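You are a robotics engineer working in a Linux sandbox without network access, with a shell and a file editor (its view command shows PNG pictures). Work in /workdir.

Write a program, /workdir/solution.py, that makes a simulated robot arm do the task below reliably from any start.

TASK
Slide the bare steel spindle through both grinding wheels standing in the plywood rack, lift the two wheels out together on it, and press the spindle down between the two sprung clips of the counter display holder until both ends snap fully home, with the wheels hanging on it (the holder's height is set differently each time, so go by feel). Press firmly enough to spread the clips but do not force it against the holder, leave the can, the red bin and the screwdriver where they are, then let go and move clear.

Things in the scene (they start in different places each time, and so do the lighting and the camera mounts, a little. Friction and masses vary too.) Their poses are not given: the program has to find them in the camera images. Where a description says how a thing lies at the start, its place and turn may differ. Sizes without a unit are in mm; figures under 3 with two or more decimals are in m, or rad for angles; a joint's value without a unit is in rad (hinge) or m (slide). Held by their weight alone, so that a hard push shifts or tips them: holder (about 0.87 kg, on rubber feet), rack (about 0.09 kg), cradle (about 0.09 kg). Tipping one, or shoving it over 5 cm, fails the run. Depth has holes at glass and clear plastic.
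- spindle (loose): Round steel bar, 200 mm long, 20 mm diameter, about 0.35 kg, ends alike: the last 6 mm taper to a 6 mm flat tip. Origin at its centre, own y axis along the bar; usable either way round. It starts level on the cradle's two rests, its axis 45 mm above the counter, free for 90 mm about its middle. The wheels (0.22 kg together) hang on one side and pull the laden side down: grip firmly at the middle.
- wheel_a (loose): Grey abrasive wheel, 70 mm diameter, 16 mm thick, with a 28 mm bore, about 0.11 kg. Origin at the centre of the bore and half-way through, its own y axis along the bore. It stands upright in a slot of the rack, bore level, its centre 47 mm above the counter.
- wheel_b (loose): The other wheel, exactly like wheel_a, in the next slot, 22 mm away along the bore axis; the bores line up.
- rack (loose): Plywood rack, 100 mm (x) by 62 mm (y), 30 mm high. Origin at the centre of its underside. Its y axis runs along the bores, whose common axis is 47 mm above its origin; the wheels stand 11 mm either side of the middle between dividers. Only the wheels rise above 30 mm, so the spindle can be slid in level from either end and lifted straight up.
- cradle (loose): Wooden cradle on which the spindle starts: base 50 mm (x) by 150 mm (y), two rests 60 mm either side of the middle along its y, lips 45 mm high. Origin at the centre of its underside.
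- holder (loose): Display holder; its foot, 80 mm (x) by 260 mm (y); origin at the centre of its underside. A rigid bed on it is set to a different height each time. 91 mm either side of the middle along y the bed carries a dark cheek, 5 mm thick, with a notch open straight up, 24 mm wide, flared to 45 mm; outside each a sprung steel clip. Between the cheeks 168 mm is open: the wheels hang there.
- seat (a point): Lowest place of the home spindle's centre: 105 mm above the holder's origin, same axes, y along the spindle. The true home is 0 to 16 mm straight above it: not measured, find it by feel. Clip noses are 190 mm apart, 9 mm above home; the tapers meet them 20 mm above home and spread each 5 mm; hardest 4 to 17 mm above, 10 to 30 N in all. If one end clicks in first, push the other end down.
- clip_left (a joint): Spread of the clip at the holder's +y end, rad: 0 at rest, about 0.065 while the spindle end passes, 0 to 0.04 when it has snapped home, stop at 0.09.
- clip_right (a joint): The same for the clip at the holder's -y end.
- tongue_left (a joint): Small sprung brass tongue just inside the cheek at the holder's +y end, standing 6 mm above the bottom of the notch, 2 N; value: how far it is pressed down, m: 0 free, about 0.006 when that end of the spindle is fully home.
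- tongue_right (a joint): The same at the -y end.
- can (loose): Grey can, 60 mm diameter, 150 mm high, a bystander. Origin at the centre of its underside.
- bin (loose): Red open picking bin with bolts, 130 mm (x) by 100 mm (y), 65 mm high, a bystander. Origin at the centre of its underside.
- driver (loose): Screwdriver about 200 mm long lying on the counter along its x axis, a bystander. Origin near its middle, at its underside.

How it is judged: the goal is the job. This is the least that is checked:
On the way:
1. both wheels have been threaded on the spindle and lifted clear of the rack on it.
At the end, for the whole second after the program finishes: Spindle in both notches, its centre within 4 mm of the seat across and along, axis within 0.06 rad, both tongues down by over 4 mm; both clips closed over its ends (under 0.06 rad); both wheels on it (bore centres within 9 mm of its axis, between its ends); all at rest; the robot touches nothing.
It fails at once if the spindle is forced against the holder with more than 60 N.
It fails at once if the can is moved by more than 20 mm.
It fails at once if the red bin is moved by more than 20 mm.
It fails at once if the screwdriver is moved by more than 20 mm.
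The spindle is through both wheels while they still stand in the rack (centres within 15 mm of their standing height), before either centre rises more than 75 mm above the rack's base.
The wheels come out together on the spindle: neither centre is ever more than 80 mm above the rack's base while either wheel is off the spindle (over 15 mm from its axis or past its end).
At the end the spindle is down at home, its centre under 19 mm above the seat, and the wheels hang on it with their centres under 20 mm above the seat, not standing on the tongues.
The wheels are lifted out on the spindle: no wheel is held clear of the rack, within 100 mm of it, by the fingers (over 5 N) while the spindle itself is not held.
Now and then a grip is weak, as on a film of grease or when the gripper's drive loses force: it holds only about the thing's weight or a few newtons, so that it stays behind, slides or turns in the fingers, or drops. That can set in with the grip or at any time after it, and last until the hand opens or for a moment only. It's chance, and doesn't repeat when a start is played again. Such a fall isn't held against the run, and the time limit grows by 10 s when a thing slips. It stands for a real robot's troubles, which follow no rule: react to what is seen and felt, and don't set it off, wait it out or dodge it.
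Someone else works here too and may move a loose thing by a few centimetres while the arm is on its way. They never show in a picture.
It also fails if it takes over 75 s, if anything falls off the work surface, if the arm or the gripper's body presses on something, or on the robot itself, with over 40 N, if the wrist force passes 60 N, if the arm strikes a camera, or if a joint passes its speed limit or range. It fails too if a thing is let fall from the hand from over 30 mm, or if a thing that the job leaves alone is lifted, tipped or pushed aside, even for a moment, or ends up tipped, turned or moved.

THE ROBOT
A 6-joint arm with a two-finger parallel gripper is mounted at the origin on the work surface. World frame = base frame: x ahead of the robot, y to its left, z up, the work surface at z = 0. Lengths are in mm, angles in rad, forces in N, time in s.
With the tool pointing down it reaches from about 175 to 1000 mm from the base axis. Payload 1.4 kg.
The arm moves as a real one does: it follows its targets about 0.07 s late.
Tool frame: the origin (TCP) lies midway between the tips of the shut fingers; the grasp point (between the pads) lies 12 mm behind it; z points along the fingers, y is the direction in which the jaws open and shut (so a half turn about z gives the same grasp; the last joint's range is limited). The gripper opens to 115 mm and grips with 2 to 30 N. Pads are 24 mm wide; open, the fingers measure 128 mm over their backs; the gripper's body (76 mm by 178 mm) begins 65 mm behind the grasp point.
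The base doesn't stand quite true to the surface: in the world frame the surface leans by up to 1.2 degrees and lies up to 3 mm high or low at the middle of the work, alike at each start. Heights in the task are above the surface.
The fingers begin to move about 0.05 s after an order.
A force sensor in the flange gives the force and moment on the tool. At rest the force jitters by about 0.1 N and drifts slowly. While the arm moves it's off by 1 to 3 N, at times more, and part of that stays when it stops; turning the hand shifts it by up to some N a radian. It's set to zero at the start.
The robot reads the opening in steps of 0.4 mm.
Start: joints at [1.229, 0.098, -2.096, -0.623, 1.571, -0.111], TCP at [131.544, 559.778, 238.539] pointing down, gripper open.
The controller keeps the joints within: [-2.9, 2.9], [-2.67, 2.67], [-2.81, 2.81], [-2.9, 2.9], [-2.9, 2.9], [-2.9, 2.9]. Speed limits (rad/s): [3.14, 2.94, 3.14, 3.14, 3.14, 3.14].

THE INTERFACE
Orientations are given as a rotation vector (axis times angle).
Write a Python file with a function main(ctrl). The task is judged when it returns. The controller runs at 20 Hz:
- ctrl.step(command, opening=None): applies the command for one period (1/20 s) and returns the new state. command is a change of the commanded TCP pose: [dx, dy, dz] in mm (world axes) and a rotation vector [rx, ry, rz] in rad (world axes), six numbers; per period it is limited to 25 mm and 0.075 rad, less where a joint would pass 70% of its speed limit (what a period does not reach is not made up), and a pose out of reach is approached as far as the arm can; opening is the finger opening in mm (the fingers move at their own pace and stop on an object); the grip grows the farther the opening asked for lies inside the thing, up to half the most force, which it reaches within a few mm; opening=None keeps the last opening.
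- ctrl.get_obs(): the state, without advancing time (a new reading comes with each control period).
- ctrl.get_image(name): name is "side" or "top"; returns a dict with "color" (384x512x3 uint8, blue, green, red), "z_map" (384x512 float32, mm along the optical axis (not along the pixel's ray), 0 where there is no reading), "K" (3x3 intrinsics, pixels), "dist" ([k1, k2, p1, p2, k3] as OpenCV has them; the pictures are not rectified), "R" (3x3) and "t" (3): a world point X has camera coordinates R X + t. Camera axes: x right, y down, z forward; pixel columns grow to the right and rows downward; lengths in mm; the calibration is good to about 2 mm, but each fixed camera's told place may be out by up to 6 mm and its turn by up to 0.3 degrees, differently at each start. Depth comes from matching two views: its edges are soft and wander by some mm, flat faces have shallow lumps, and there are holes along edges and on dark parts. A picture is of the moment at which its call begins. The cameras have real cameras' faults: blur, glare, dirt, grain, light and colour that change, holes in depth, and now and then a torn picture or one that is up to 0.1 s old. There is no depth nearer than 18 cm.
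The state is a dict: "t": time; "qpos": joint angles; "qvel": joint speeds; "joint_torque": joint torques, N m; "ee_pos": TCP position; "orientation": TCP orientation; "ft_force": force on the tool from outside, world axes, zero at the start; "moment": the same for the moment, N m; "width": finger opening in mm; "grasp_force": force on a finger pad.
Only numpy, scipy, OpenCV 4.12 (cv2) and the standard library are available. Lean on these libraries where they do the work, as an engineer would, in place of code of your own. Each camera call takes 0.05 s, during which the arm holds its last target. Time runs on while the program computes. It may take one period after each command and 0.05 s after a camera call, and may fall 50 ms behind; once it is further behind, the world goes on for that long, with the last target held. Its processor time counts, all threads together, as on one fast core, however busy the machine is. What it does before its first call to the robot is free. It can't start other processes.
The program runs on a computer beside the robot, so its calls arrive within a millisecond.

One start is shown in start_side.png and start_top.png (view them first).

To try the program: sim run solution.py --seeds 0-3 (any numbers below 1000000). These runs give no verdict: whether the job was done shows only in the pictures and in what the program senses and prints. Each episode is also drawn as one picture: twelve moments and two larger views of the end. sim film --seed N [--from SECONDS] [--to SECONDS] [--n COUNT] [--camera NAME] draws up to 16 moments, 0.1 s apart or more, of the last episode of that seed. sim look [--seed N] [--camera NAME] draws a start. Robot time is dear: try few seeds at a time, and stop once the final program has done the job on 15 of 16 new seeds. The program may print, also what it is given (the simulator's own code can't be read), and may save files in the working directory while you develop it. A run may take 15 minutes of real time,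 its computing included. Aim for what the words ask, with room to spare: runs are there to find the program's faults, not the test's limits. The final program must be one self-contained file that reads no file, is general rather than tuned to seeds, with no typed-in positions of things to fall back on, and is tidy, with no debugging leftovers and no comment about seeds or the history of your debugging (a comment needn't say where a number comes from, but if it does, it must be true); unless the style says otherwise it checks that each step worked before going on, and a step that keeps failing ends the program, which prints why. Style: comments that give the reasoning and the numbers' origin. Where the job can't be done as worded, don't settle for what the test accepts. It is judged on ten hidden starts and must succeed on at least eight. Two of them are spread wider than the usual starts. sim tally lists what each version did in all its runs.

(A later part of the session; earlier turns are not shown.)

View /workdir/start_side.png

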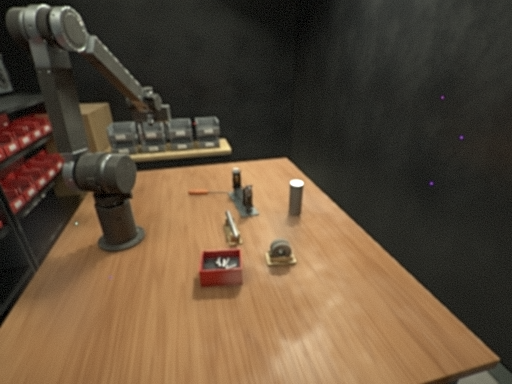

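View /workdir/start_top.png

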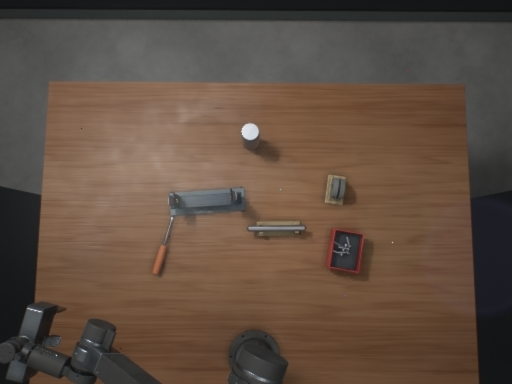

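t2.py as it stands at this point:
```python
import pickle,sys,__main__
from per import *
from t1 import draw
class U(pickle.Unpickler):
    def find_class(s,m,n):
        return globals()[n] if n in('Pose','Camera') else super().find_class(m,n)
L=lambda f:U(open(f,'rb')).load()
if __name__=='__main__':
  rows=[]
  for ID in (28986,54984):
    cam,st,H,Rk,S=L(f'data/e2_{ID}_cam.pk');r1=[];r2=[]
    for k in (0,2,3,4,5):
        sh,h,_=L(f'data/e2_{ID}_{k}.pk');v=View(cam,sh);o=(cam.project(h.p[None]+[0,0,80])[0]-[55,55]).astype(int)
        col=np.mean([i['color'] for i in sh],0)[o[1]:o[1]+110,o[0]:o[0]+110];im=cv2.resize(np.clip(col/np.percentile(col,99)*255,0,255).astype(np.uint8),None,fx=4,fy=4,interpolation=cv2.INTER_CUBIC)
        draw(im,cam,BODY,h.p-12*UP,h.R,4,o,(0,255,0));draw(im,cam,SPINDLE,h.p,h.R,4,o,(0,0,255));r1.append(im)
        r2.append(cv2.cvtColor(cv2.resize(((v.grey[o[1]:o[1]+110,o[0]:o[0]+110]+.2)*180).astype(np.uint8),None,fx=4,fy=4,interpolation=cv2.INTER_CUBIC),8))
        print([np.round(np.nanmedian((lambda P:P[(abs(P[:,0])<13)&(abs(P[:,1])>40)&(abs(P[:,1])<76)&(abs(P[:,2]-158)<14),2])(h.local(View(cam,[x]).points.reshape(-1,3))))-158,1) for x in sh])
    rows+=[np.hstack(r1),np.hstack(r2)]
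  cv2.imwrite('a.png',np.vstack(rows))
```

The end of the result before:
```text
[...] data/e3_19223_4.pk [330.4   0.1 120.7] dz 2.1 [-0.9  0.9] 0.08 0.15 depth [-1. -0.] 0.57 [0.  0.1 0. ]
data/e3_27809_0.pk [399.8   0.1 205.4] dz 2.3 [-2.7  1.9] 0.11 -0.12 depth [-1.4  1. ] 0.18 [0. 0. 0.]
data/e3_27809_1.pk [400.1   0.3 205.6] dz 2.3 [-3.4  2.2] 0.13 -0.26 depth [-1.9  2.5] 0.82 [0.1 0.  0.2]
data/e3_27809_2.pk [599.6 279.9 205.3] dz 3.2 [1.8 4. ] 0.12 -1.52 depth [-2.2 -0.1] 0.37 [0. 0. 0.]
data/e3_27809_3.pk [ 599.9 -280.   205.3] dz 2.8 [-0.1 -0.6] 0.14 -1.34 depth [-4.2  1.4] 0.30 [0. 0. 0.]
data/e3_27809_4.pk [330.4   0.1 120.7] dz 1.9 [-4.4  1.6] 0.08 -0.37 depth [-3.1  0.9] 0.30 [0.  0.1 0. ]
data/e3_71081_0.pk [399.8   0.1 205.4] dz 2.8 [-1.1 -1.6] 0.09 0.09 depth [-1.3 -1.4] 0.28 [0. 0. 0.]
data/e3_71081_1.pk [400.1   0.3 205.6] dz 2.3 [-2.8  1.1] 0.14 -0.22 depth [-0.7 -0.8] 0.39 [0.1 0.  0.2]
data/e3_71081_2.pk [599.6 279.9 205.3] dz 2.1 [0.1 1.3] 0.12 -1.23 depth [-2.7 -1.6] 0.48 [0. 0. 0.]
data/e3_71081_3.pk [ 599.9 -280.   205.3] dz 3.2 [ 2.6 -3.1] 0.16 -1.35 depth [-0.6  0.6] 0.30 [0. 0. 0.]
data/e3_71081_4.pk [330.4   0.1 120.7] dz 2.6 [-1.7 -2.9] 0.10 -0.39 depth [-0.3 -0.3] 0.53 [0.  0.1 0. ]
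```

```bash
cd /workdir; cat > t3b.py <<'E'
from t2 import *
rows=[]
for ID in (18172,71081):
  r=[]
  for k in (0,1):
    cam,sh,hs=L(f'data/e3_{ID}_{k}.pk');v=View(cam,sh);h=hs[1].moved(z=-9);b,sd=v.fit(BODY,h,turn_free=False)
    o=(cam.project(h.p[None]+[0,0,160])[0]-[50,50]).astype(int)
    col=np.mean([i['color'] for i in sh],0)[o[1]:o[1]+100,o[0]:o[0]+100];im=cv2.resize(np.clip(col/np.percentile(col,99)*255,0,255).astype(np.uint8),None,fx=5,fy=5,interpolation=cv2.INTER_CUBIC)
    draw(im,cam,BODY,b.p,b.R,5,o,(0,255,0));g=cv2.cvtColor(((v.grey+.2)*180).astype(np.uint8),8);g[v.dbg[0]][v.dbg[1],0]=0
    r+=[im,cv2.resize(g[o[1]:o[1]+100,o[0]:o[0]+100],None,fx=5,fy=5,interpolation=0)]
  rows.append(np.hstack(r))
cv2.imwrite('a.png',np.vstack(rows))
E
python3 t3b.py
```

View /workdir/a.png

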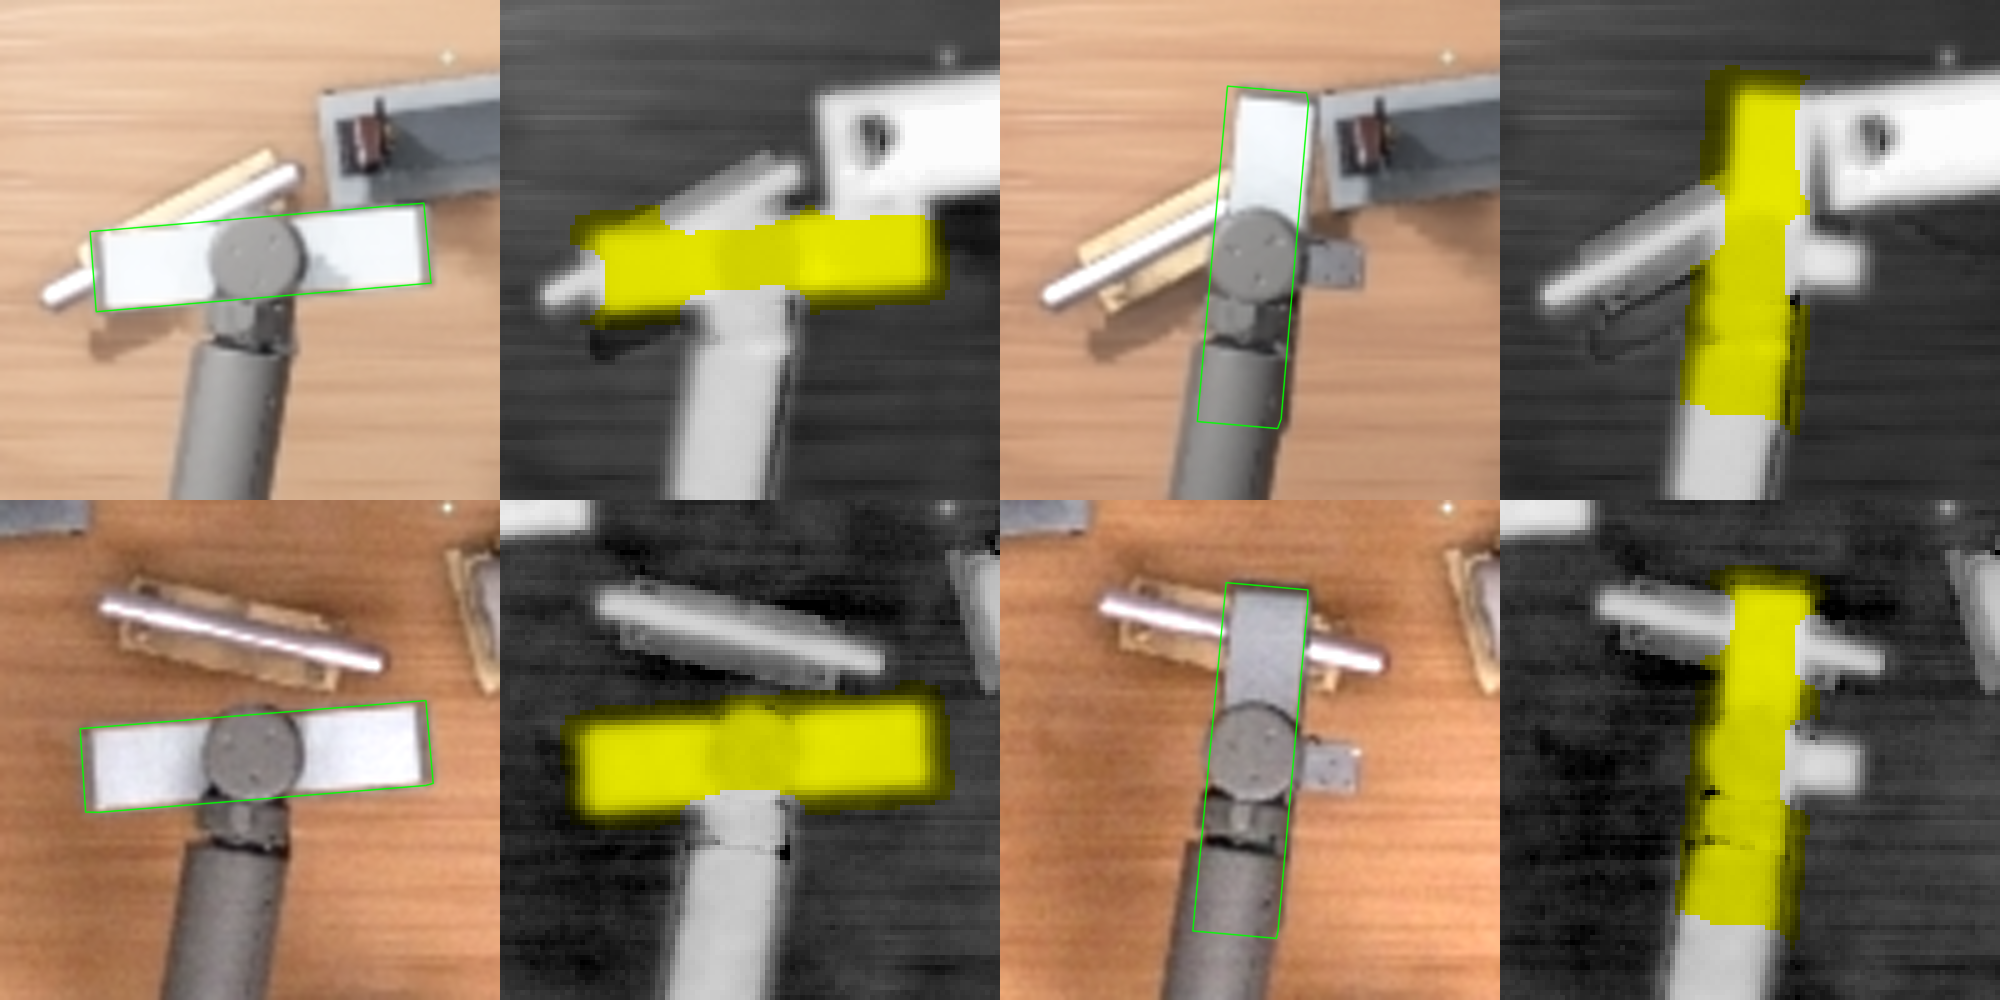

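```bash
cd /workdir; cat > solution.py <<'E'
"""Thread the spindle through both grinding wheels and press it into the display holder.

Parts are found in the top camera: roughly by their shape in depth, then finely by their grey outline
against the wood. The camera's mounting error is taken out by letting it look at the gripper. Every step
is checked by sight or feel; after a setback the spindle is put down, found again and gripped anew.

Units are mm, rad, N and s. Poses are in the counter's frame: the robot's frame, levelled so that the
counter is z = 0. Each part's own x axis here runs along the spindle, and so does the hand's.
"""
import itertools
from typing import NamedTuple

import cv2
import numpy as np
from scipy.optimize import approx_fprime, least_squares
from scipy.spatial.transform import Rotation
from scipy.special import expit

PERIOD = 0.05
UP = np.array([0.0, 0.0, 1.0])

# Sizes from the task's description.
RADIUS = 10.0             # of the spindle
CRADLE_Z = 45.0           # the spindle's axis on the cradle
BORE_Z = 47.0             # the bores' axis in the rack
HOME_RANGE = (105.0, 121.0)
TIP = 12.0                # fingertips below the grasp point

# Sizes measured in depth pictures.
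BODY_TOP = 157.0          # top of the gripper's body above the grasp point
HOME_OVER_BED = 70.0      # beds were seen 35 to 51 high, and homes are given as 105 to 121
TALLEST = 160.0           # can and clips reach 150, so whatever is higher belongs to the robot

TRAVEL_Z = 185.0          # fingertips and bare spindle pass over everything
LADEN_Z = 205.0           # the same for the wheels, which hang 39 below the axis
WHEELS_OUT = 40.0         # hand to the pair's middle: half a pad (12), half the pair (19), 9 to spare
ENTRY = 132.0             # spindle's centre to the rack's middle with the tip 13 short of the first wheel
OPEN = 70.0               # 25 to spare on each side of the spindle, and narrow enough to miss its neighbours
PRESS = 36.0              # the clips need up to 30; 60 is too much
ATTEMPTS = 5

# The height map covers the counter in front of the robot in cells about one pixel large.
CELL = 4.0
MAP_MIN = np.array([120.0, -620.0])
MAP_SHAPE = (220, 310)
MAP_MIDDLE = np.append(MAP_MIN + np.array(MAP_SHAPE) * CELL / 2, 0.0)


class Setback(Exception):
    """A step went wrong in a way that a fresh look and a fresh grip may mend."""


class Failure(Exception):
    """The job cannot be finished."""


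class Pose(NamedTuple):
    """A place, the heading of the x axis and that axis's slope (positive: the +x end is higher)."""
    p: np.ndarray
    yaw: float = 0.0
    pitch: float = 0.0

    @property
    def rotation(self):
        return Rotation.from_euler('ZY', [self.yaw, -self.pitch])

    def place(self, points):
        return self.rotation.apply(points) + self.p

    def local(self, points):
        return (points - self.p) @ self.rotation.as_matrix()

    def moved(self, x=0.0, y=0.0, z=0.0):
        return self._replace(p=self.place([x, y, z]))

    def at(self, z):
        return self._replace(p=np.append(self.p[:2], z))

    def raised(self, dz):
        return self.at(self.p[2] + dz)

    def facing(self, yaw):
        """The same pose of an end-for-end symmetric part, described with the heading nearest to yaw."""
        half_turns = round((yaw - self.yaw) / np.pi)
        return Pose(self.p, self.yaw + half_turns * np.pi, self.pitch * (-1) ** (half_turns % 2))


# ---------------------------------------------------------------------------------------------- models

def box(x, y, z):
    return np.array(list(itertools.product(x, y, z)), float)


def rings(*sections):
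    """Points of a convex body turned about x, from (x, radius) pairs."""
    a = np.linspace(0, 2 * np.pi, 24, endpoint=False)
    return np.vstack([np.c_[np.full_like(a, x), r * np.cos(a), r * np.sin(a)] for x, r in sections])


def racked_wheel(x):
    """The part of a wheel that shows above the rack's dividers."""
    points = rings((x - 8, 35), (x + 8, 35)) + BORE_Z * UP
    return points[points[:, 2] > 28]


# Outline models: one list of convex solids for each material, later ones hiding earlier ones.
# Sizes that the description does not give were measured in depth pictures.
SPINDLE = [[rings((-100, 3), (-94, RADIUS), (94, RADIUS), (100, 3))]]
RACK = [[box((-31, 31), (-50, 50), (0, 10))], [racked_wheel(-11), racked_wheel(11)]]
HOLDER = [[box((-130, 130), (-40, 40), (2, 8)), box((-112, 112), (-20, 20), (8, 43))]]
BODY = [[box((-21, 21), (-88, 88), (88, BODY_TOP))]]
# The holder's cheeks and clips are too dark and thin to show their colour, so their outline is not used.
POSTS = [box((s * 88, s * 108), (-22, 22), (40, 145)) for s in (-1, 1)]


# Search templates: given the distances from a part's middle along and across, each returns the value
# expected in the map and whether that cell counts.
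def holder_template(along, across):
    height = np.select([(along > 86) & (along < 106) & (across < 20), (along < 115) & (across < 22),
                        (along < 130) & (across < 40)], [125, 43, 8])
    return height, (along < 136) & (across < 44)


def rack_template(along, across):
    height = np.select([(along < 19) & (across < 35), (along < 31) & (across < 50)],
                       [BORE_Z + np.sqrt((35 ** 2 - across ** 2).clip(0)), 15])
    return height, (along < 44) & (across < 60)


def ridge_template(along, across):
    flanks = (along < 100) & (across > 15) & (across < 26)
    return 1.0 * ((along < 100) & (across < 9)), (along < 112) & (across < 9) | flanks


# ---------------------------------------------------------------------------------------------- vision

def disc(radius):
    return cv2.getStructuringElement(cv2.MORPH_ELLIPSE, (2 * radius + 1,) * 2)


def grow(mask, radius):
    return cv2.dilate(mask.astype(np.uint8), disc(radius)) > 0


def mean_depth(shots):
    """Average of the readings near each pixel's median, so that a torn picture drops out; NaN in holes."""
    z = np.sort([shot['z_map'] for shot in shots], axis=0)
    seen = (z > 0).sum(0)
    median = np.take_along_axis(z, (len(z) - 1 - seen // 2)[None], 0)
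    good = (z > 0) & (abs(z - median) < 15)
    return np.where(2 * seen >= len(z), (z * good).sum(0) / good.sum(0).clip(1), np.nan)


def search(values, template, near=None):
    """Best match of a template in a map with NaN where unseen, everywhere or near a former pose.

    Returns None unless the squared misfit is well under that of bare counter (which scores 1)."""
    margin = 36    # cells: half the holder's diagonal
    if near is None:
        lo, hi, yaws = np.zeros(2, int), np.array(MAP_SHAPE), np.radians(np.arange(0, 180, 6))
    else:          # a thing may have been pushed by a few centimetres and turned a little
        cell = ((near.p[:2] - MAP_MIN) / CELL).astype(int)
        lo, hi = (cell - margin - 16).clip(0), cell + margin + 17
        yaws = near.yaw + np.radians(np.arange(-20, 21, 5))
    values = values[lo[0]:hi[0], lo[1]:hi[1]]
    seen, values = np.isfinite(values).astype(np.float32), np.nan_to_num(values).astype(np.float32)
    x, y = (np.indices((2 * margin + 1,) * 2) - margin) * CELL

    def total(image, kernel):
        return cv2.filter2D(image, -1, kernel.astype(np.float32), borderType=cv2.BORDER_CONSTANT)

    best, best_cost = None, 0.62
    for yaw in yaws:
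        c, s = np.cos(yaw), np.sin(yaw)
        want, counts = template(abs(c * x + s * y), abs(c * y - s * x))
        want = want * counts
        # An unseen cell costs half as much as one in which the part is seen to be missing.
        misfit = total(values ** 2, counts) - 2 * total(values, want) + total(seen, want ** 2) / 2
        cost = misfit / (want ** 2).sum() + 0.5
        cell = np.unravel_index(cost.argmin(), cost.shape)
        if cost[cell] < best_cost:
            best, best_cost = Pose(np.append(MAP_MIN + (lo + cell) * CELL, 0.0), yaw), cost[cell]
    return best


class Camera:
    """A fixed camera whose pose is corrected so that the counter it sees is z = 0."""

    def __init__(self, shots):
        self.K, self.dist, self.R, self.t = (shots[0][key] for key in ('K', 'dist', 'R', 't'))
        v, u = np.indices(shots[0]['z_map'].shape, dtype=np.float32)
        xy = cv2.undistortPoints(np.dstack([u, v]).reshape(-1, 1, 2), self.K, self.dist)
        self.rays = np.dstack([xy.reshape(*u.shape, 2), np.ones_like(u)])
        p = self.points(mean_depth(shots))[::2, ::2].reshape(-1, 3) - MAP_MIDDLE
        p = p[(abs(p) < [300, 500, 30]).all(1)]
        basis, flat = np.c_[p[:, :2], np.ones(len(p))], np.ones(len(p), bool)
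        for band in (12, 7, 5, 5):
            plane = np.linalg.lstsq(basis[flat], p[flat, 2], rcond=None)[0]
            flat = abs(basis @ plane - p[:, 2]) < band
        self.lean = np.array([plane[1], -plane[0], 0.0])
        level = Rotation.from_rotvec(self.lean).as_matrix()
        self.t = self.t + self.R @ (MAP_MIDDLE + plane[2] * UP - level @ MAP_MIDDLE)
        self.R = self.R @ level

    def points(self, depth):
        return (self.rays * depth[..., None] - self.t) @ self.R

    def project(self, points):
        return cv2.projectPoints(points, cv2.Rodrigues(self.R)[0], self.t, self.K, self.dist)[0][:, 0]


class View:
    """A few pictures of a still scene, averaged."""

    def __init__(self, camera, shots):
        self.camera = camera
        points = camera.points(mean_depth(shots))
        self.z = points[..., 2]
        self.points = points[np.isfinite(self.z)]
        # Blue over red hardly changes with brightness or shadow: scaled, wood is 0 and grey is about 1.
        colour = np.mean([shot['color'] for shot in shots], axis=0, dtype=np.float32)
        ratio = np.log((colour[..., 0] + 3) / (colour[..., 2] + 3))
        self.grey = (1 - ratio / np.median(ratio[abs(self.z) < 5])).clip(-0.2, 1.2)

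        # Maps as seen from straight above, without the robot; the highest point in a cell is written last.
        cells = np.round((points[..., :2] - MAP_MIN) / CELL)
        use = ((cells >= 0) & (cells < MAP_SHAPE)).all(2) & ~grow(self.z > TALLEST + 5, 2)
        order = np.argsort(self.z[use])
        cells = tuple(cells[use][order].astype(int).T)
        self.heights, self.greys = np.full((2, *MAP_SHAPE), np.nan, np.float32)
        self.heights[cells], self.greys[cells] = self.z[use][order], self.grey[use][order]

    def ridges(self):
        """Map of grey things that stand out from their surroundings and are under 36 mm wide."""
        filled = cv2.morphologyEx(np.nan_to_num(self.heights), cv2.MORPH_CLOSE, disc(1))
        ridge = (cv2.morphologyEx(filled, cv2.MORPH_TOPHAT, disc(4)) > 10) & (self.greys > 0.55)
        return np.where(np.isfinite(self.heights), ridge, np.nan)

    def cover(self, model, pose, pixels, swell=0.0):
        """How much of each pixel each material covers, with edges as soft as the camera's."""
        layers = []
        for solids in model:
            bare = 1.0
            for solid in solids:
                hull = cv2.convexHull(self.camera.project(pose.place(solid)).astype(np.float32))[:, 0]
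                side = np.roll(hull, -1, 0) - hull
                normal = side[:, ::-1] * [1, -1] / np.linalg.norm(side, axis=1, keepdims=True)
                outside = (pixels @ normal.T - (hull * normal).sum(1)).max(-1)
                bare = bare * expit((outside - swell) / 0.5)
            layers = [layer * bare for layer in layers] + [1 - bare]
        return np.array(layers)

    def fit(self, model, guess, ignore=(), turn_free=True):
        """Shift and turn a model until its outline matches the greyness picture.

        Returns the pose and the share of the outline that could be used."""
        solids = guess.place(np.vstack(sum(model, [])))
        corners = self.camera.project(solids)
        lo, hi = (corners.min(0) - 12).clip(0).astype(int), (corners.max(0) + 12).clip(0).astype(int)
        grey, z = (image[lo[1]:hi[1], lo[0]:hi[0]] for image in (self.grey, self.z))
        if grey.size == 0:
            return guess, 0.0
        pixels = np.dstack(np.indices(grey.shape)[::-1]) + lo
        hidden = grow(z > solids[:, 2].max() + 60, 2)
        # Unknowns: x, y, turn (as mm at a 100 mm arm) and a swelling of the outline in pixels, which
        # absorbs the bleeding of colour. Weak springs hold whatever the picture leaves open.
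        springs = np.array([0.02, 0.02, 0.02 if turn_free else 30.0, 2.0])

        def pose(x):
            return Pose(guess.p + [x[0], x[1], 0], guess.yaw + x[2] / 100, guess.pitch)

        def misfit(x):
            # Each material's greyness is free, and so is a slope in the background, for glare.
            layers = self.cover(model, pose(x), pixels[use], x[3])
            basis = np.c_[layers.T, pixels[use] - lo, np.ones(use.sum())]
            levels = np.linalg.lstsq(basis, grey[use], rcond=None)[0]
            return np.r_[basis @ levels - grey[use], springs * x]

        x = np.zeros(4)
        for _ in range(2):
            inside = self.cover(model, pose(x), pixels).sum(0) > 0.5
            other_grey_things = (grey > 0.65) & ~(z < 6) & ~grow(inside, 3)
            use = grow(inside, 4) & ~grow(other_grey_things, 5) & ~hidden
            if ignore:
                use &= self.cover([ignore], pose(x), pixels, 2.0)[0] < 0.5
            outline = grow(inside, 1) & ~inside
            if (use & outline).sum() < 12:
                return guess, 0.0
            x = least_squares(misfit, x, lambda x: approx_fprime(x, misfit, 0.05), loss='soft_l1',
                              f_scale=0.15, x_scale=[5, 5, 5, 0.5], ftol=1e-3, max_nfev=12).x
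        return pose(x), use[outline].mean()

    def crest(self, pose, ceiling):
        """Stations along a spindle's pose, and the height above its axis of the highest point at each.

        Depth is smoothed over a bar this thin; the highest of the noisy points about makes up for it."""
        p = pose.local(self.points)
        p = p[(abs(p[:, 0]) < 92) & (abs(p[:, 1]) < 6) & (p[:, 2] < ceiling)]
        stations = np.arange(-88.0, 89.0, 8.0)
        groups = [p[abs(p[:, 0] - x) < 4, 2] for x in stations]
        seen = [len(group) > 2 for group in groups]
        return stations[seen], np.array([group.max() for group in groups if len(group) > 2])

    def level(self, pose, ceiling, reach=40.0):
        """Correct a spindle's height and slope from its crest; None if no straight bar shows.

        Also returns the stations that lie on the bar and those at which a wheel stands over it."""
        x, top = self.crest(pose, ceiling)
        rise, slope = (a.reshape(-1, 1) for a in np.meshgrid(np.arange(-reach, reach + 1), np.arange(-0.6, 0.61, 0.01)))
        over = top - RADIUS - rise - slope * x
        # Things may stand over the bar, but a point seen below it speaks against the bar being there.
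        score = np.exp(-(over / 3) ** 2).sum(1) - 0.5 * (over < -8).sum(1) - 4 * abs(slope[:, 0])
        best = score.argmax()
        on, wheels = abs(over[best]) < 4, (over[best] > 14) & (over[best] < 36)
        if on.sum() < 4:
            return None
        return pose.moved(z=rise[best, 0])._replace(pitch=pose.pitch + np.arctan(slope[best, 0])), x[on], x[wheels]


# ---------------------------------------------------------------------------------------------- motion

class Arm:
    """Moves the hand: origin at the grasp point, z up, y the way the jaws open."""
    TOOL = Rotation.from_euler('x', np.pi)

    def __init__(self, ctrl, lean):
        self.ctrl = ctrl
        self.lean = Rotation.from_rotvec(lean)
        self.offset = np.zeros(3)      # where the camera sees the hand, less where the robot says it is
        self.holding = False
        self.state = ctrl.get_obs()
        self.sent = self.state['ee_pos'].copy(), Rotation.from_rotvec(self.state['orientation'])
        self.target = self.pose()

    def pose(self):
        rotation = self.lean.inv() * Rotation.from_rotvec(self.state['orientation']) * self.TOOL
        yaw, dip, _ = rotation.as_euler('ZYX')
        tip = self.lean.inv().apply(self.state['ee_pos'] - MAP_MIDDLE) + MAP_MIDDLE + self.offset
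        return Pose(tip + rotation.apply(TIP * UP), yaw, -dip)

    def wrench(self):
        """Force and moment (N m) on the hand, along its level axes."""
        return Rotation.from_euler('z', -self.target.yaw).apply([self.state['ft_force'], self.state['moment']])

    def step(self, target, opening=None):
        tip = self.lean.apply(target.place(-TIP * UP) - self.offset - MAP_MIDDLE) + MAP_MIDDLE
        rotation = self.lean * target.rotation * self.TOOL
        change = np.r_[tip - self.sent[0], (rotation * self.sent[1].inv()).as_rotvec()]
        self.state = self.ctrl.step(change, opening)
        self.sent, self.target = (tip, rotation), target
        if self.holding and self.state['width'] < RADIUS:
            self.holding = False
            raise Setback('the spindle left the fingers')

    def rest(self, seconds, opening=None):
        """Hold still; returns the mean wrench over the later half of the time."""
        readings = []
        for _ in range(round(seconds / PERIOD)):
            self.step(self.target, opening)
            readings.append(self.wrench())
        return np.mean(readings[len(readings) // 2:], axis=0)

    def move(self, *poses, speed=420.0, accel=1100.0, opening=None, until=None):
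        """Move through poses with the corners rounded. Returns False if until() stopped it on the way.

        Peak rates (speed, and 1.3 rad/s) stay under what the controller passes on, so no command is lost."""
        points = np.array([[*pose.p, pose.yaw, pose.pitch] for pose in (self.target, *poses)])
        legs = np.diff(points, axis=0)
        way, angle = np.linalg.norm(legs[:, :3], axis=1), np.linalg.norm(legs[:, 3:], axis=1)
        times = np.max([1.5 * way / speed, np.sqrt(6 * way / accel), 1.5 * angle / 1.3, np.sqrt(1.5 * angle)], axis=0)
        times = times.clip(PERIOD)
        starts = np.r_[0, np.cumsum(times[:-1] - 0.3 * np.minimum(times[:-1], times[1:]))]
        for tick in range(1, int((starts[-1] + times[-1]) / PERIOD) + 2):
            u = ((tick * PERIOD - starts) / times).clip(0, 1)
            x = points[0] + u * u * (3 - 2 * u) @ legs
            self.step(Pose(x[:3], x[3], x[4]), opening)
            if until and until():
                return False
        return True

    def force_beyond(self, limit):
        """A test for until: has the force changed by more than limit since now?"""
        start = self.state['ft_force'].copy()
        return lambda: np.linalg.norm(self.state['ft_force'] - start) > limit

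    def descend(self, pose, speed=160.0):
        """Go down to a pose that should be free; 5 N is more than the sensor's error in motion."""
        start = self.target
        if not self.move(pose, speed=speed, accel=600, until=self.force_beyond(5)):
            self.move(start)
            raise Setback('something is in the way below the hand')

    def travel(self, pose, height, opening=None):
        """Up, across at a height that clears everything, and down."""
        up = [self.target.at(height)] if self.target.p[2] < height - 1 else []
        down = [pose] if pose.p[2] < height - 1 else []
        if not self.move(*up, pose.at(height), *down, opening=opening, until=self.force_beyond(12)):
            self.move(self.target.at(max(height, self.target.p[2])), speed=150)
            raise Setback('the hand met something on its way')

    def reachable(self, pose):
        """The pose, either way round, with the least turn that keeps the last joint off its stops."""
        # With the hand down, joint 6 is joint 1 less the heading; the hand is 64 mm left of the arm's plane.
        first_joint = np.arctan2(pose.p[1], pose.p[0]) - np.arcsin(64 / max(np.hypot(*pose.p[:2]), 175))
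        pose = pose.facing(self.target.yaw)
        return pose if abs(first_joint - pose.yaw) < 2.7 else pose.facing(first_joint)

    def press(self, force, floor, speed=16.0):
        """Push straight down until the force is reached or the hand is at floor.

        Returns the hand's height and the force at each period. The arm bends sideways under load, and
        the flares push the spindle to their middle: yielding to side forces deals with both."""
        tare = self.rest(0.3)[0]
        trace = []
        while True:
            push = self.wrench()[0] - tare
            height = self.pose().p[2]
            trace.append((height, push[2]))
            # The arm gives by about 0.5 mm per N, so a target far below the floor means something is amiss.
            if push[2] > force or height < floor or self.target.p[2] < floor - 30:
                return np.array(trace)
            side = np.sign(push[:2]) * (abs(push[:2]) - 0.6).clip(0)    # 0.6 N: the sensor's noise
            give = Rotation.from_euler('z', self.target.yaw).apply([*(0.2 * side).clip(-1, 1), -speed * PERIOD])
            self.step(self.target._replace(p=self.target.p + give))


# ---------------------------------------------------------------------------------------------- the job

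class Job:
    def __init__(self, ctrl):
        self.ctrl = ctrl
        shots = self.shoot('top', 5)
        self.camera = Camera(shots)
        # Each camera's turn is a little out, so the counter's lean is taken from both.
        self.arm = Arm(ctrl, (self.camera.lean + Camera(self.shoot('side', 2)).lean) / 2)
        view = View(self.camera, shots)
        self.heights = view.heights
        self.holder = self.rack = self.spindle = None
        self.wheels = None       # where they are along the spindle, from its middle; None while it is bare
        self.grip = None         # the spindle's pose in the hand
        if not self.find_holder(view) or not self.find_rack(view) or not self.find_spindle(view):
            raise Failure('the holder, the wheels in their rack and the spindle were not all found')
        self.cradle = self.spindle.at(CRADLE_Z)
        bed = self.holder.local(view.points)
        bed = bed[(abs(bed[:, :2]) < [60, 12]).all(1), 2]
        # Only a guide for where to slow down and what to expect; the pressing itself goes by feel.
        self.home = np.clip(np.median(bed) + HOME_OVER_BED, *HOME_RANGE)

    # ---- seeing

    def shoot(self, camera, count):
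        return [self.ctrl.get_image(camera) for _ in range(count)]

    def look(self, settle=0.25):
        """Let the arm settle, take a view, and keep the map of obstacles up to date."""
        self.arm.rest(settle)
        view = View(self.camera, self.shoot('top', 4))
        self.arm.state = self.ctrl.get_obs()
        cells = np.dstack(np.indices(MAP_SHAPE)) * CELL + MAP_MIN
        fresh = np.isfinite(view.heights) & (np.linalg.norm(cells - self.arm.pose().p[:2], axis=2) > 125)
        self.heights = np.where(fresh, view.heights, self.heights)
        return view

    def find_holder(self, view):
        rough = search(view.heights, holder_template, self.holder)
        pose, share = view.fit(HOLDER, rough, POSTS) if rough else (None, 0.0)
        if share > 0.2:
            self.holder = self.update(self.holder, pose, share, 2.0)
        return share > 0.2

    def find_rack(self, view):
        rough = search(view.heights, rack_template, self.rack)
        pose, share = view.fit(RACK, rough) if rough else (None, 0.0)
        if share > 0.5:
            self.rack = self.update(self.rack, pose, share, 3.5)
        return share > 0.5

    @staticmethod
    def update(old, new, share, tolerance):
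        """A partly hidden thing is measured less well, so its old pose stands unless it has really moved."""
        if old is None:
            return new
        new = new.facing(old.yaw)
        same = np.linalg.norm(new.p - old.p) < tolerance and abs(new.yaw - old.yaw) < tolerance / 50
        return old if same else new

    def find_spindle(self, view, near=None):
        """Find the spindle where it lies, at any slope, and any wheels on it."""
        pose = search(view.ridges(), ridge_template, near)
        if pose is None:
            return False
        pose, ceiling = pose.at(75), TALLEST - 75
        for reach in (70, 10):
            found = view.level(pose, ceiling, reach)
            if found is None:
                return False
            pose, _, wheels = found
            pose, ceiling = view.fit(SPINDLE, pose)[0], 50
        if abs(pose.p[2] - CRADLE_Z) < 4 and abs(pose.pitch) < 0.05:
            pose = Pose(pose.at(CRADLE_Z).p, pose.yaw)
        self.spindle = pose
        if near is None:
            self.wheels = np.mean(wheels) if len(wheels) >= 3 else None
        return True

    def register(self):
        """Measure the camera's offset on the gripper's body.

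        It is held under the camera, where no side face shows, and across the forearm, so both ends show."""
        arm = self.arm
        below = -self.camera.t @ self.camera.R
        for x in (below[0] - 40, below[0] - 90):
            arm.travel(Pose(np.array([x, below[1], TRAVEL_Z]), 0.2), TRAVEL_Z, OPEN)
            view = self.look(0.3)
            hand = arm.pose()
            top = hand.local(view.points) - BODY_TOP * UP
            top = top[(abs(top) < [13, 76, 16]).all(1) & (abs(top[:, 1]) > 40), 2]
            if len(top) < 30:
                continue
            seen, share = view.fit(BODY, hand.moved(z=np.median(top)), turn_free=False)
            # The told camera pose allows for about 15 mm here.
            if share > 0.4 and np.linalg.norm(seen.p - hand.p) < 18:
                arm.offset = seen.p - hand.p
                arm.target = arm.target._replace(p=arm.target.p + arm.offset)
                return
        raise Failure('the gripper was not recognised in the top camera')

    def held(self):
        """Where the spindle is if it has not slipped."""
        hand = self.arm.pose()
        return Pose(hand.place(self.grip.p), hand.yaw, hand.pitch + self.grip.pitch)

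    def hand_for(self, spindle):
        """The hand's pose that puts the spindle at the given one."""
        hand = spindle._replace(pitch=spindle.pitch - self.grip.pitch)
        return hand.moved(*-self.grip.p)

    def slipped(self, view):
        """See whether the spindle has sunk or turned in the fingers, and note its new pose if so."""
        expected = self.held()
        found = view.level(expected, 55, reach=14)
        if found is None:
            raise Setback('the spindle is not to be seen in the hand')
        seen, stations, _ = found
        error = expected.local(seen.place(np.outer(stations, [1, 0, 0])))[:, 2]
        if abs(error).max() < 4.5:    # three times the scatter of the crest's height
            return False
        hand = self.arm.pose().facing(seen.yaw)
        self.grip = Pose(hand.local(seen.p) * [1, 0, 1], 0.0, seen.pitch - hand.pitch)
        return True

    def room(self, rack, side):
        """Clearance of the spindle and the hand when threading with the spindle's end `side` first."""
        def distance(height, behind, half_width):
            tall = cv2.medianBlur((self.heights > height).astype(np.uint8), 3)
            p = rack.local(np.insert(np.argwhere(tall) * CELL + MAP_MIN, 2, 0, axis=1))
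            p = p[np.hypot(p[:, 0], p[:, 1]) > 65]    # not the rack itself
            x = -side * p[:, 0]
            gaps = np.hypot(np.maximum(-x, x - behind).clip(0), (abs(p[:, 1]) - half_width).clip(0))
            return gaps.min(initial=np.inf)
        # The fingertips pass 35 mm above the counter, the gripper's body 112 mm.
        return min(distance(27, ENTRY + 100, RADIUS), distance(27, ENTRY + 12, 20), distance(100, ENTRY + 55, 89))

    # ---- steps

    def pick_up(self):
        arm = self.arm
        for _ in range(3):
            former = self.spindle
            arm.travel(arm.reachable(former).raised(50), max(TRAVEL_Z, former.p[2] + 50), OPEN)
            if not self.find_spindle(self.look(), former):
                raise Setback('the spindle is not where it was')
            self.spindle = self.update(former, self.spindle, 0, 3.5)
            if self.spindle is former:
                break
        spindle = self.spindle.facing(arm.target.yaw)
        if abs(spindle.p[2] - CRADLE_Z) < 1 and self.wheels is None:
            self.cradle = spindle
        arm.descend(spindle.at(max(spindle.p[2], TIP + 3)))
        empty = arm.rest(0.2)
        arm.rest(0.55, opening=0)
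        if not 17 < arm.state['width'] < 23:
            raise Setback('the fingers did not close on the spindle')
        arm.holding = True
        self.grip = Pose(arm.pose().facing(spindle.yaw).local(spindle.p) * [1, 0, 1])
        arm.move(arm.target.raised(35), speed=120, accel=600)
        view = self.look()
        if self.slipped(view):
            raise Setback('the spindle slipped as it was lifted')
        seen, share = view.fit(SPINDLE, self.held(), turn_free=False)
        print('DBG inhand', self.held().local(seen.p).round(1), round(share, 2), self.grip, (arm.rest(.2) - empty).round(2).ravel())

    def thread(self):
        arm = self.arm
        rack = self.rack.facing(np.pi / 2)
        # With room to spare on both sides, come from the right: there the forearm does not hide the rack.
        room = {side: self.room(rack, side) for side in (1, -1)}
        print('DBG room', room)
        side = 1 if room[1] >= min(room[-1], 35) else -1
        if room[side] < 3:
            raise Failure('there is no room for the spindle at either end of the rack')
        heading = rack.yaw
        rack = arm.reachable(rack.moved(-side * ENTRY))
        side *= round(np.cos(rack.yaw - heading))

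        def inserted(distance):
            return self.hand_for(self.rack.facing(rack.yaw).moved(-side * distance, 0, BORE_Z))

        arm.travel(inserted(ENTRY).raised(60), TRAVEL_Z)
        for _ in range(3):
            former = self.rack
            if not self.find_rack(self.look(0.15)):
                raise Setback('the rack is not to be seen')
            if self.rack is former:
                break
            arm.move(inserted(ENTRY).raised(60))
        arm.descend(inserted(ENTRY))
        view = self.look()
        print('DBG rack again', self.find_rack(view), self.rack is former)
        seen, share = view.fit(SPINDLE, self.held(), turn_free=False)
        print('DBG inhand', self.held().local(seen.p).round(1), round(share, 2))
        if self.slipped(view):
            raise Setback('the spindle slipped on the way to the rack')
        bare = arm.rest(0.2)
        ok = arm.move(inserted(WHEELS_OUT), speed=80, until=lambda: abs(arm.wrench()[1, 1] - bare[1, 1]) > 0.2)
        if not ok:
            arm.move(inserted(ENTRY))
            raise Setback('the spindle caught on a wheel')
        self.wheels = side * WHEELS_OUT
        arm.move(arm.target.raised(25), speed=70)
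        print('DBG wheels', side, (arm.rest(0.3) - bare).round(3).ravel())

    def seat(self):
        arm = self.arm
        arm.travel(self.hand_for(arm.reachable(self.holder).at(LADEN_Z)), LADEN_Z)
        view = self.look()
        former = self.holder
        print('DBG holder', self.find_holder(view), (self.holder.p - former.p).round(1), self.slipped(view))
        holder = self.holder.facing(arm.target.yaw)
        if self.holder is not former:
            arm.move(self.hand_for(holder.at(LADEN_Z)))
        arm.descend(self.hand_for(holder.at(self.home + 42)))
        trace = arm.press(PRESS, self.home - 10 - self.grip.p[2])
        print('DBG press', ' '.join('%.1f:%.0f' % (z + self.grip.p[2] - self.home, f) for z, f in trace if f > 1), holder.local(self.held().p).round(1))
        arm.holding = False
        arm.move(arm.target._replace(p=arm.pose().p))
        arm.rest(0.3, opening=45)
        arm.move(holder.at(self.home + 40))
        arm.rest(0.4, opening=0)
        for x in (0, -np.sign(self.wheels) * 65):
            arm.move(holder.moved(x, 0, self.home + 34))
            trace = arm.press(PRESS if x == 0 else 20, self.home + 10)
            print('DBG poke', ' '.join('%.1f:%.0f' % (z - 22 - self.home, f) for z, f in trace if f > 1), holder.local(arm.pose().p).round(1))
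            arm.move(holder.moved(x, 0, self.home + 34))
        arm.move(holder.at(LADEN_Z + 20))

    def run(self):
        self.register()
        print('DBG', self.arm.offset.round(1), self.home, self.spindle, self.rack, self.holder)
        self.pick_up()
        self.thread()
        self.seat()


def main(ctrl):
    try:
        Job(ctrl).run()
    except (Failure, Setback) as reason:
        print('Stopped:', reason)
E
cat > wrap.py <<'E'

import pickle as _pk, time as _time, sys as _sys, os as _os
class _Log:
    def __init__(s,c): s.c=c;s.log=[];s.id=_time.time_ns()//1000%1000000;s.n=0;s.sh=[]
    def tag(s):
        f=_sys._getframe(2);n=[]
        while f:
            if isinstance(f.f_locals.get('self'),(Job,Arm)):n.append(f.f_code.co_name)
            f=f.f_back
        return '/'.join(n[::-1][1:-1])
    def flush(s):
        if s.sh:
            _pk.dump((s.sh,s.c.get_obs()),open(f'data/r_{s.id}_{s.n:02d}.pk','wb'));s.n+=1;s.sh=[]
    def step(s,cmd,op=None):
        s.flush();t=s.tag();o=s.c.step(cmd,_inject(s,t,op));s.log.append((t,o,op));return o
    def get_obs(s): return s.c.get_obs()
    def get_image(s,n):
        i=s.c.get_image(n)
        if n=='top': s.sh.append(i)
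        return i
def _inject(s,t,op): return op
_main=main
def main(ctrl):
    l=_Log(ctrl);print('ID',l.id)
    try:_main(l)
    finally:
        l.flush();_pk.dump(l.log,open(f'data/r_{l.id}_log.pk','wb'))
E
cat > t4.py <<'E'
import pickle,glob,time
from solution import *
class C:
    def __init__(s,d): s.d=d;s.i=0
    def get_image(s,n): s.i+=1;return s.d[n][s.i%5]
    def get_obs(s): return s.d['obs']
for f in sorted(glob.glob('data/g*.pk')):
    t=time.time();j=Job(C(pickle.load(open(f,'rb'))));r=j.rack.facing(np.pi/2)
    print(round(time.time()-t,2),j.spindle.p.round(1),j.spindle.pitch,j.wheels,j.rack.p.round(1),round(np.degrees(r.yaw),1),j.holder.p.round(1),round(j.home,1),[round(j.room(r,s)) for s in(1,-1)])
E
rm -f data/e2* data/e1*; OMP_NUM_THREADS=1 python3 t4.py
```

```text
0.88 [ 538.7 -134.2   45. ] 0.0 None [637.8 207.4   0. ] 64.9 [ 655.2 -169.1    0. ] 117.5 [33, 138]
0.88 [475.   62.3  45. ] 0.0 None [ 640.1 -160.7    0. ] 98.2 [595.1 245.1   0. ] 110.2 [135, 33]
0.86 [414.3  67.3  45. ] 0.0 None [ 582.4 -271.4    0. ] 57.1 [579.8 232.2   0. ] 116.0 [103, 78]
0.88 [549.3 -61.8  45. ] 0.0 None [ 531.1 -383.1    0. ] 90.4 [640.1 218.3   0. ] 106.5 [103, 42]
0.86 [414.3  70.7  45. ] 0.0 None [613.1 283.1   0. ] 109.6 [ 504.7 -182.4    0. ] 105.9 [131, 247]
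0.87 [ 467.3 -131.9   45. ] 0.0 None [619.7 327.5   0. ] 81.0 [ 645.4 -216.1    0. ] 115.6 [161, 317]
0.84 [489.3  17.1  45. ] 0.0 None [ 508.6 -162.1    0. ] 106.6 [586.9 257.2   0. ] 120.6 [59, 0]
0.86 [ 454.6 -139.1   45. ] 0.0 None [674.5 189.3   0. ] 73.4 [ 633.2 -206.2    0. ] 110.8 [18, 156]
0.87 [ 510.5 -107.2   45. ] 0.0 None [ 660.2 -206.9    0. ] 91.0 [556.7 312.5   0. ] 116.6 [105, 9]
0.85 [ 474.8 -103.7   45. ] 0.0 None [ 646.4 -153.4    0. ] 92.7 [492.4 315.3   0. ] 119.3 [146, 0]
```

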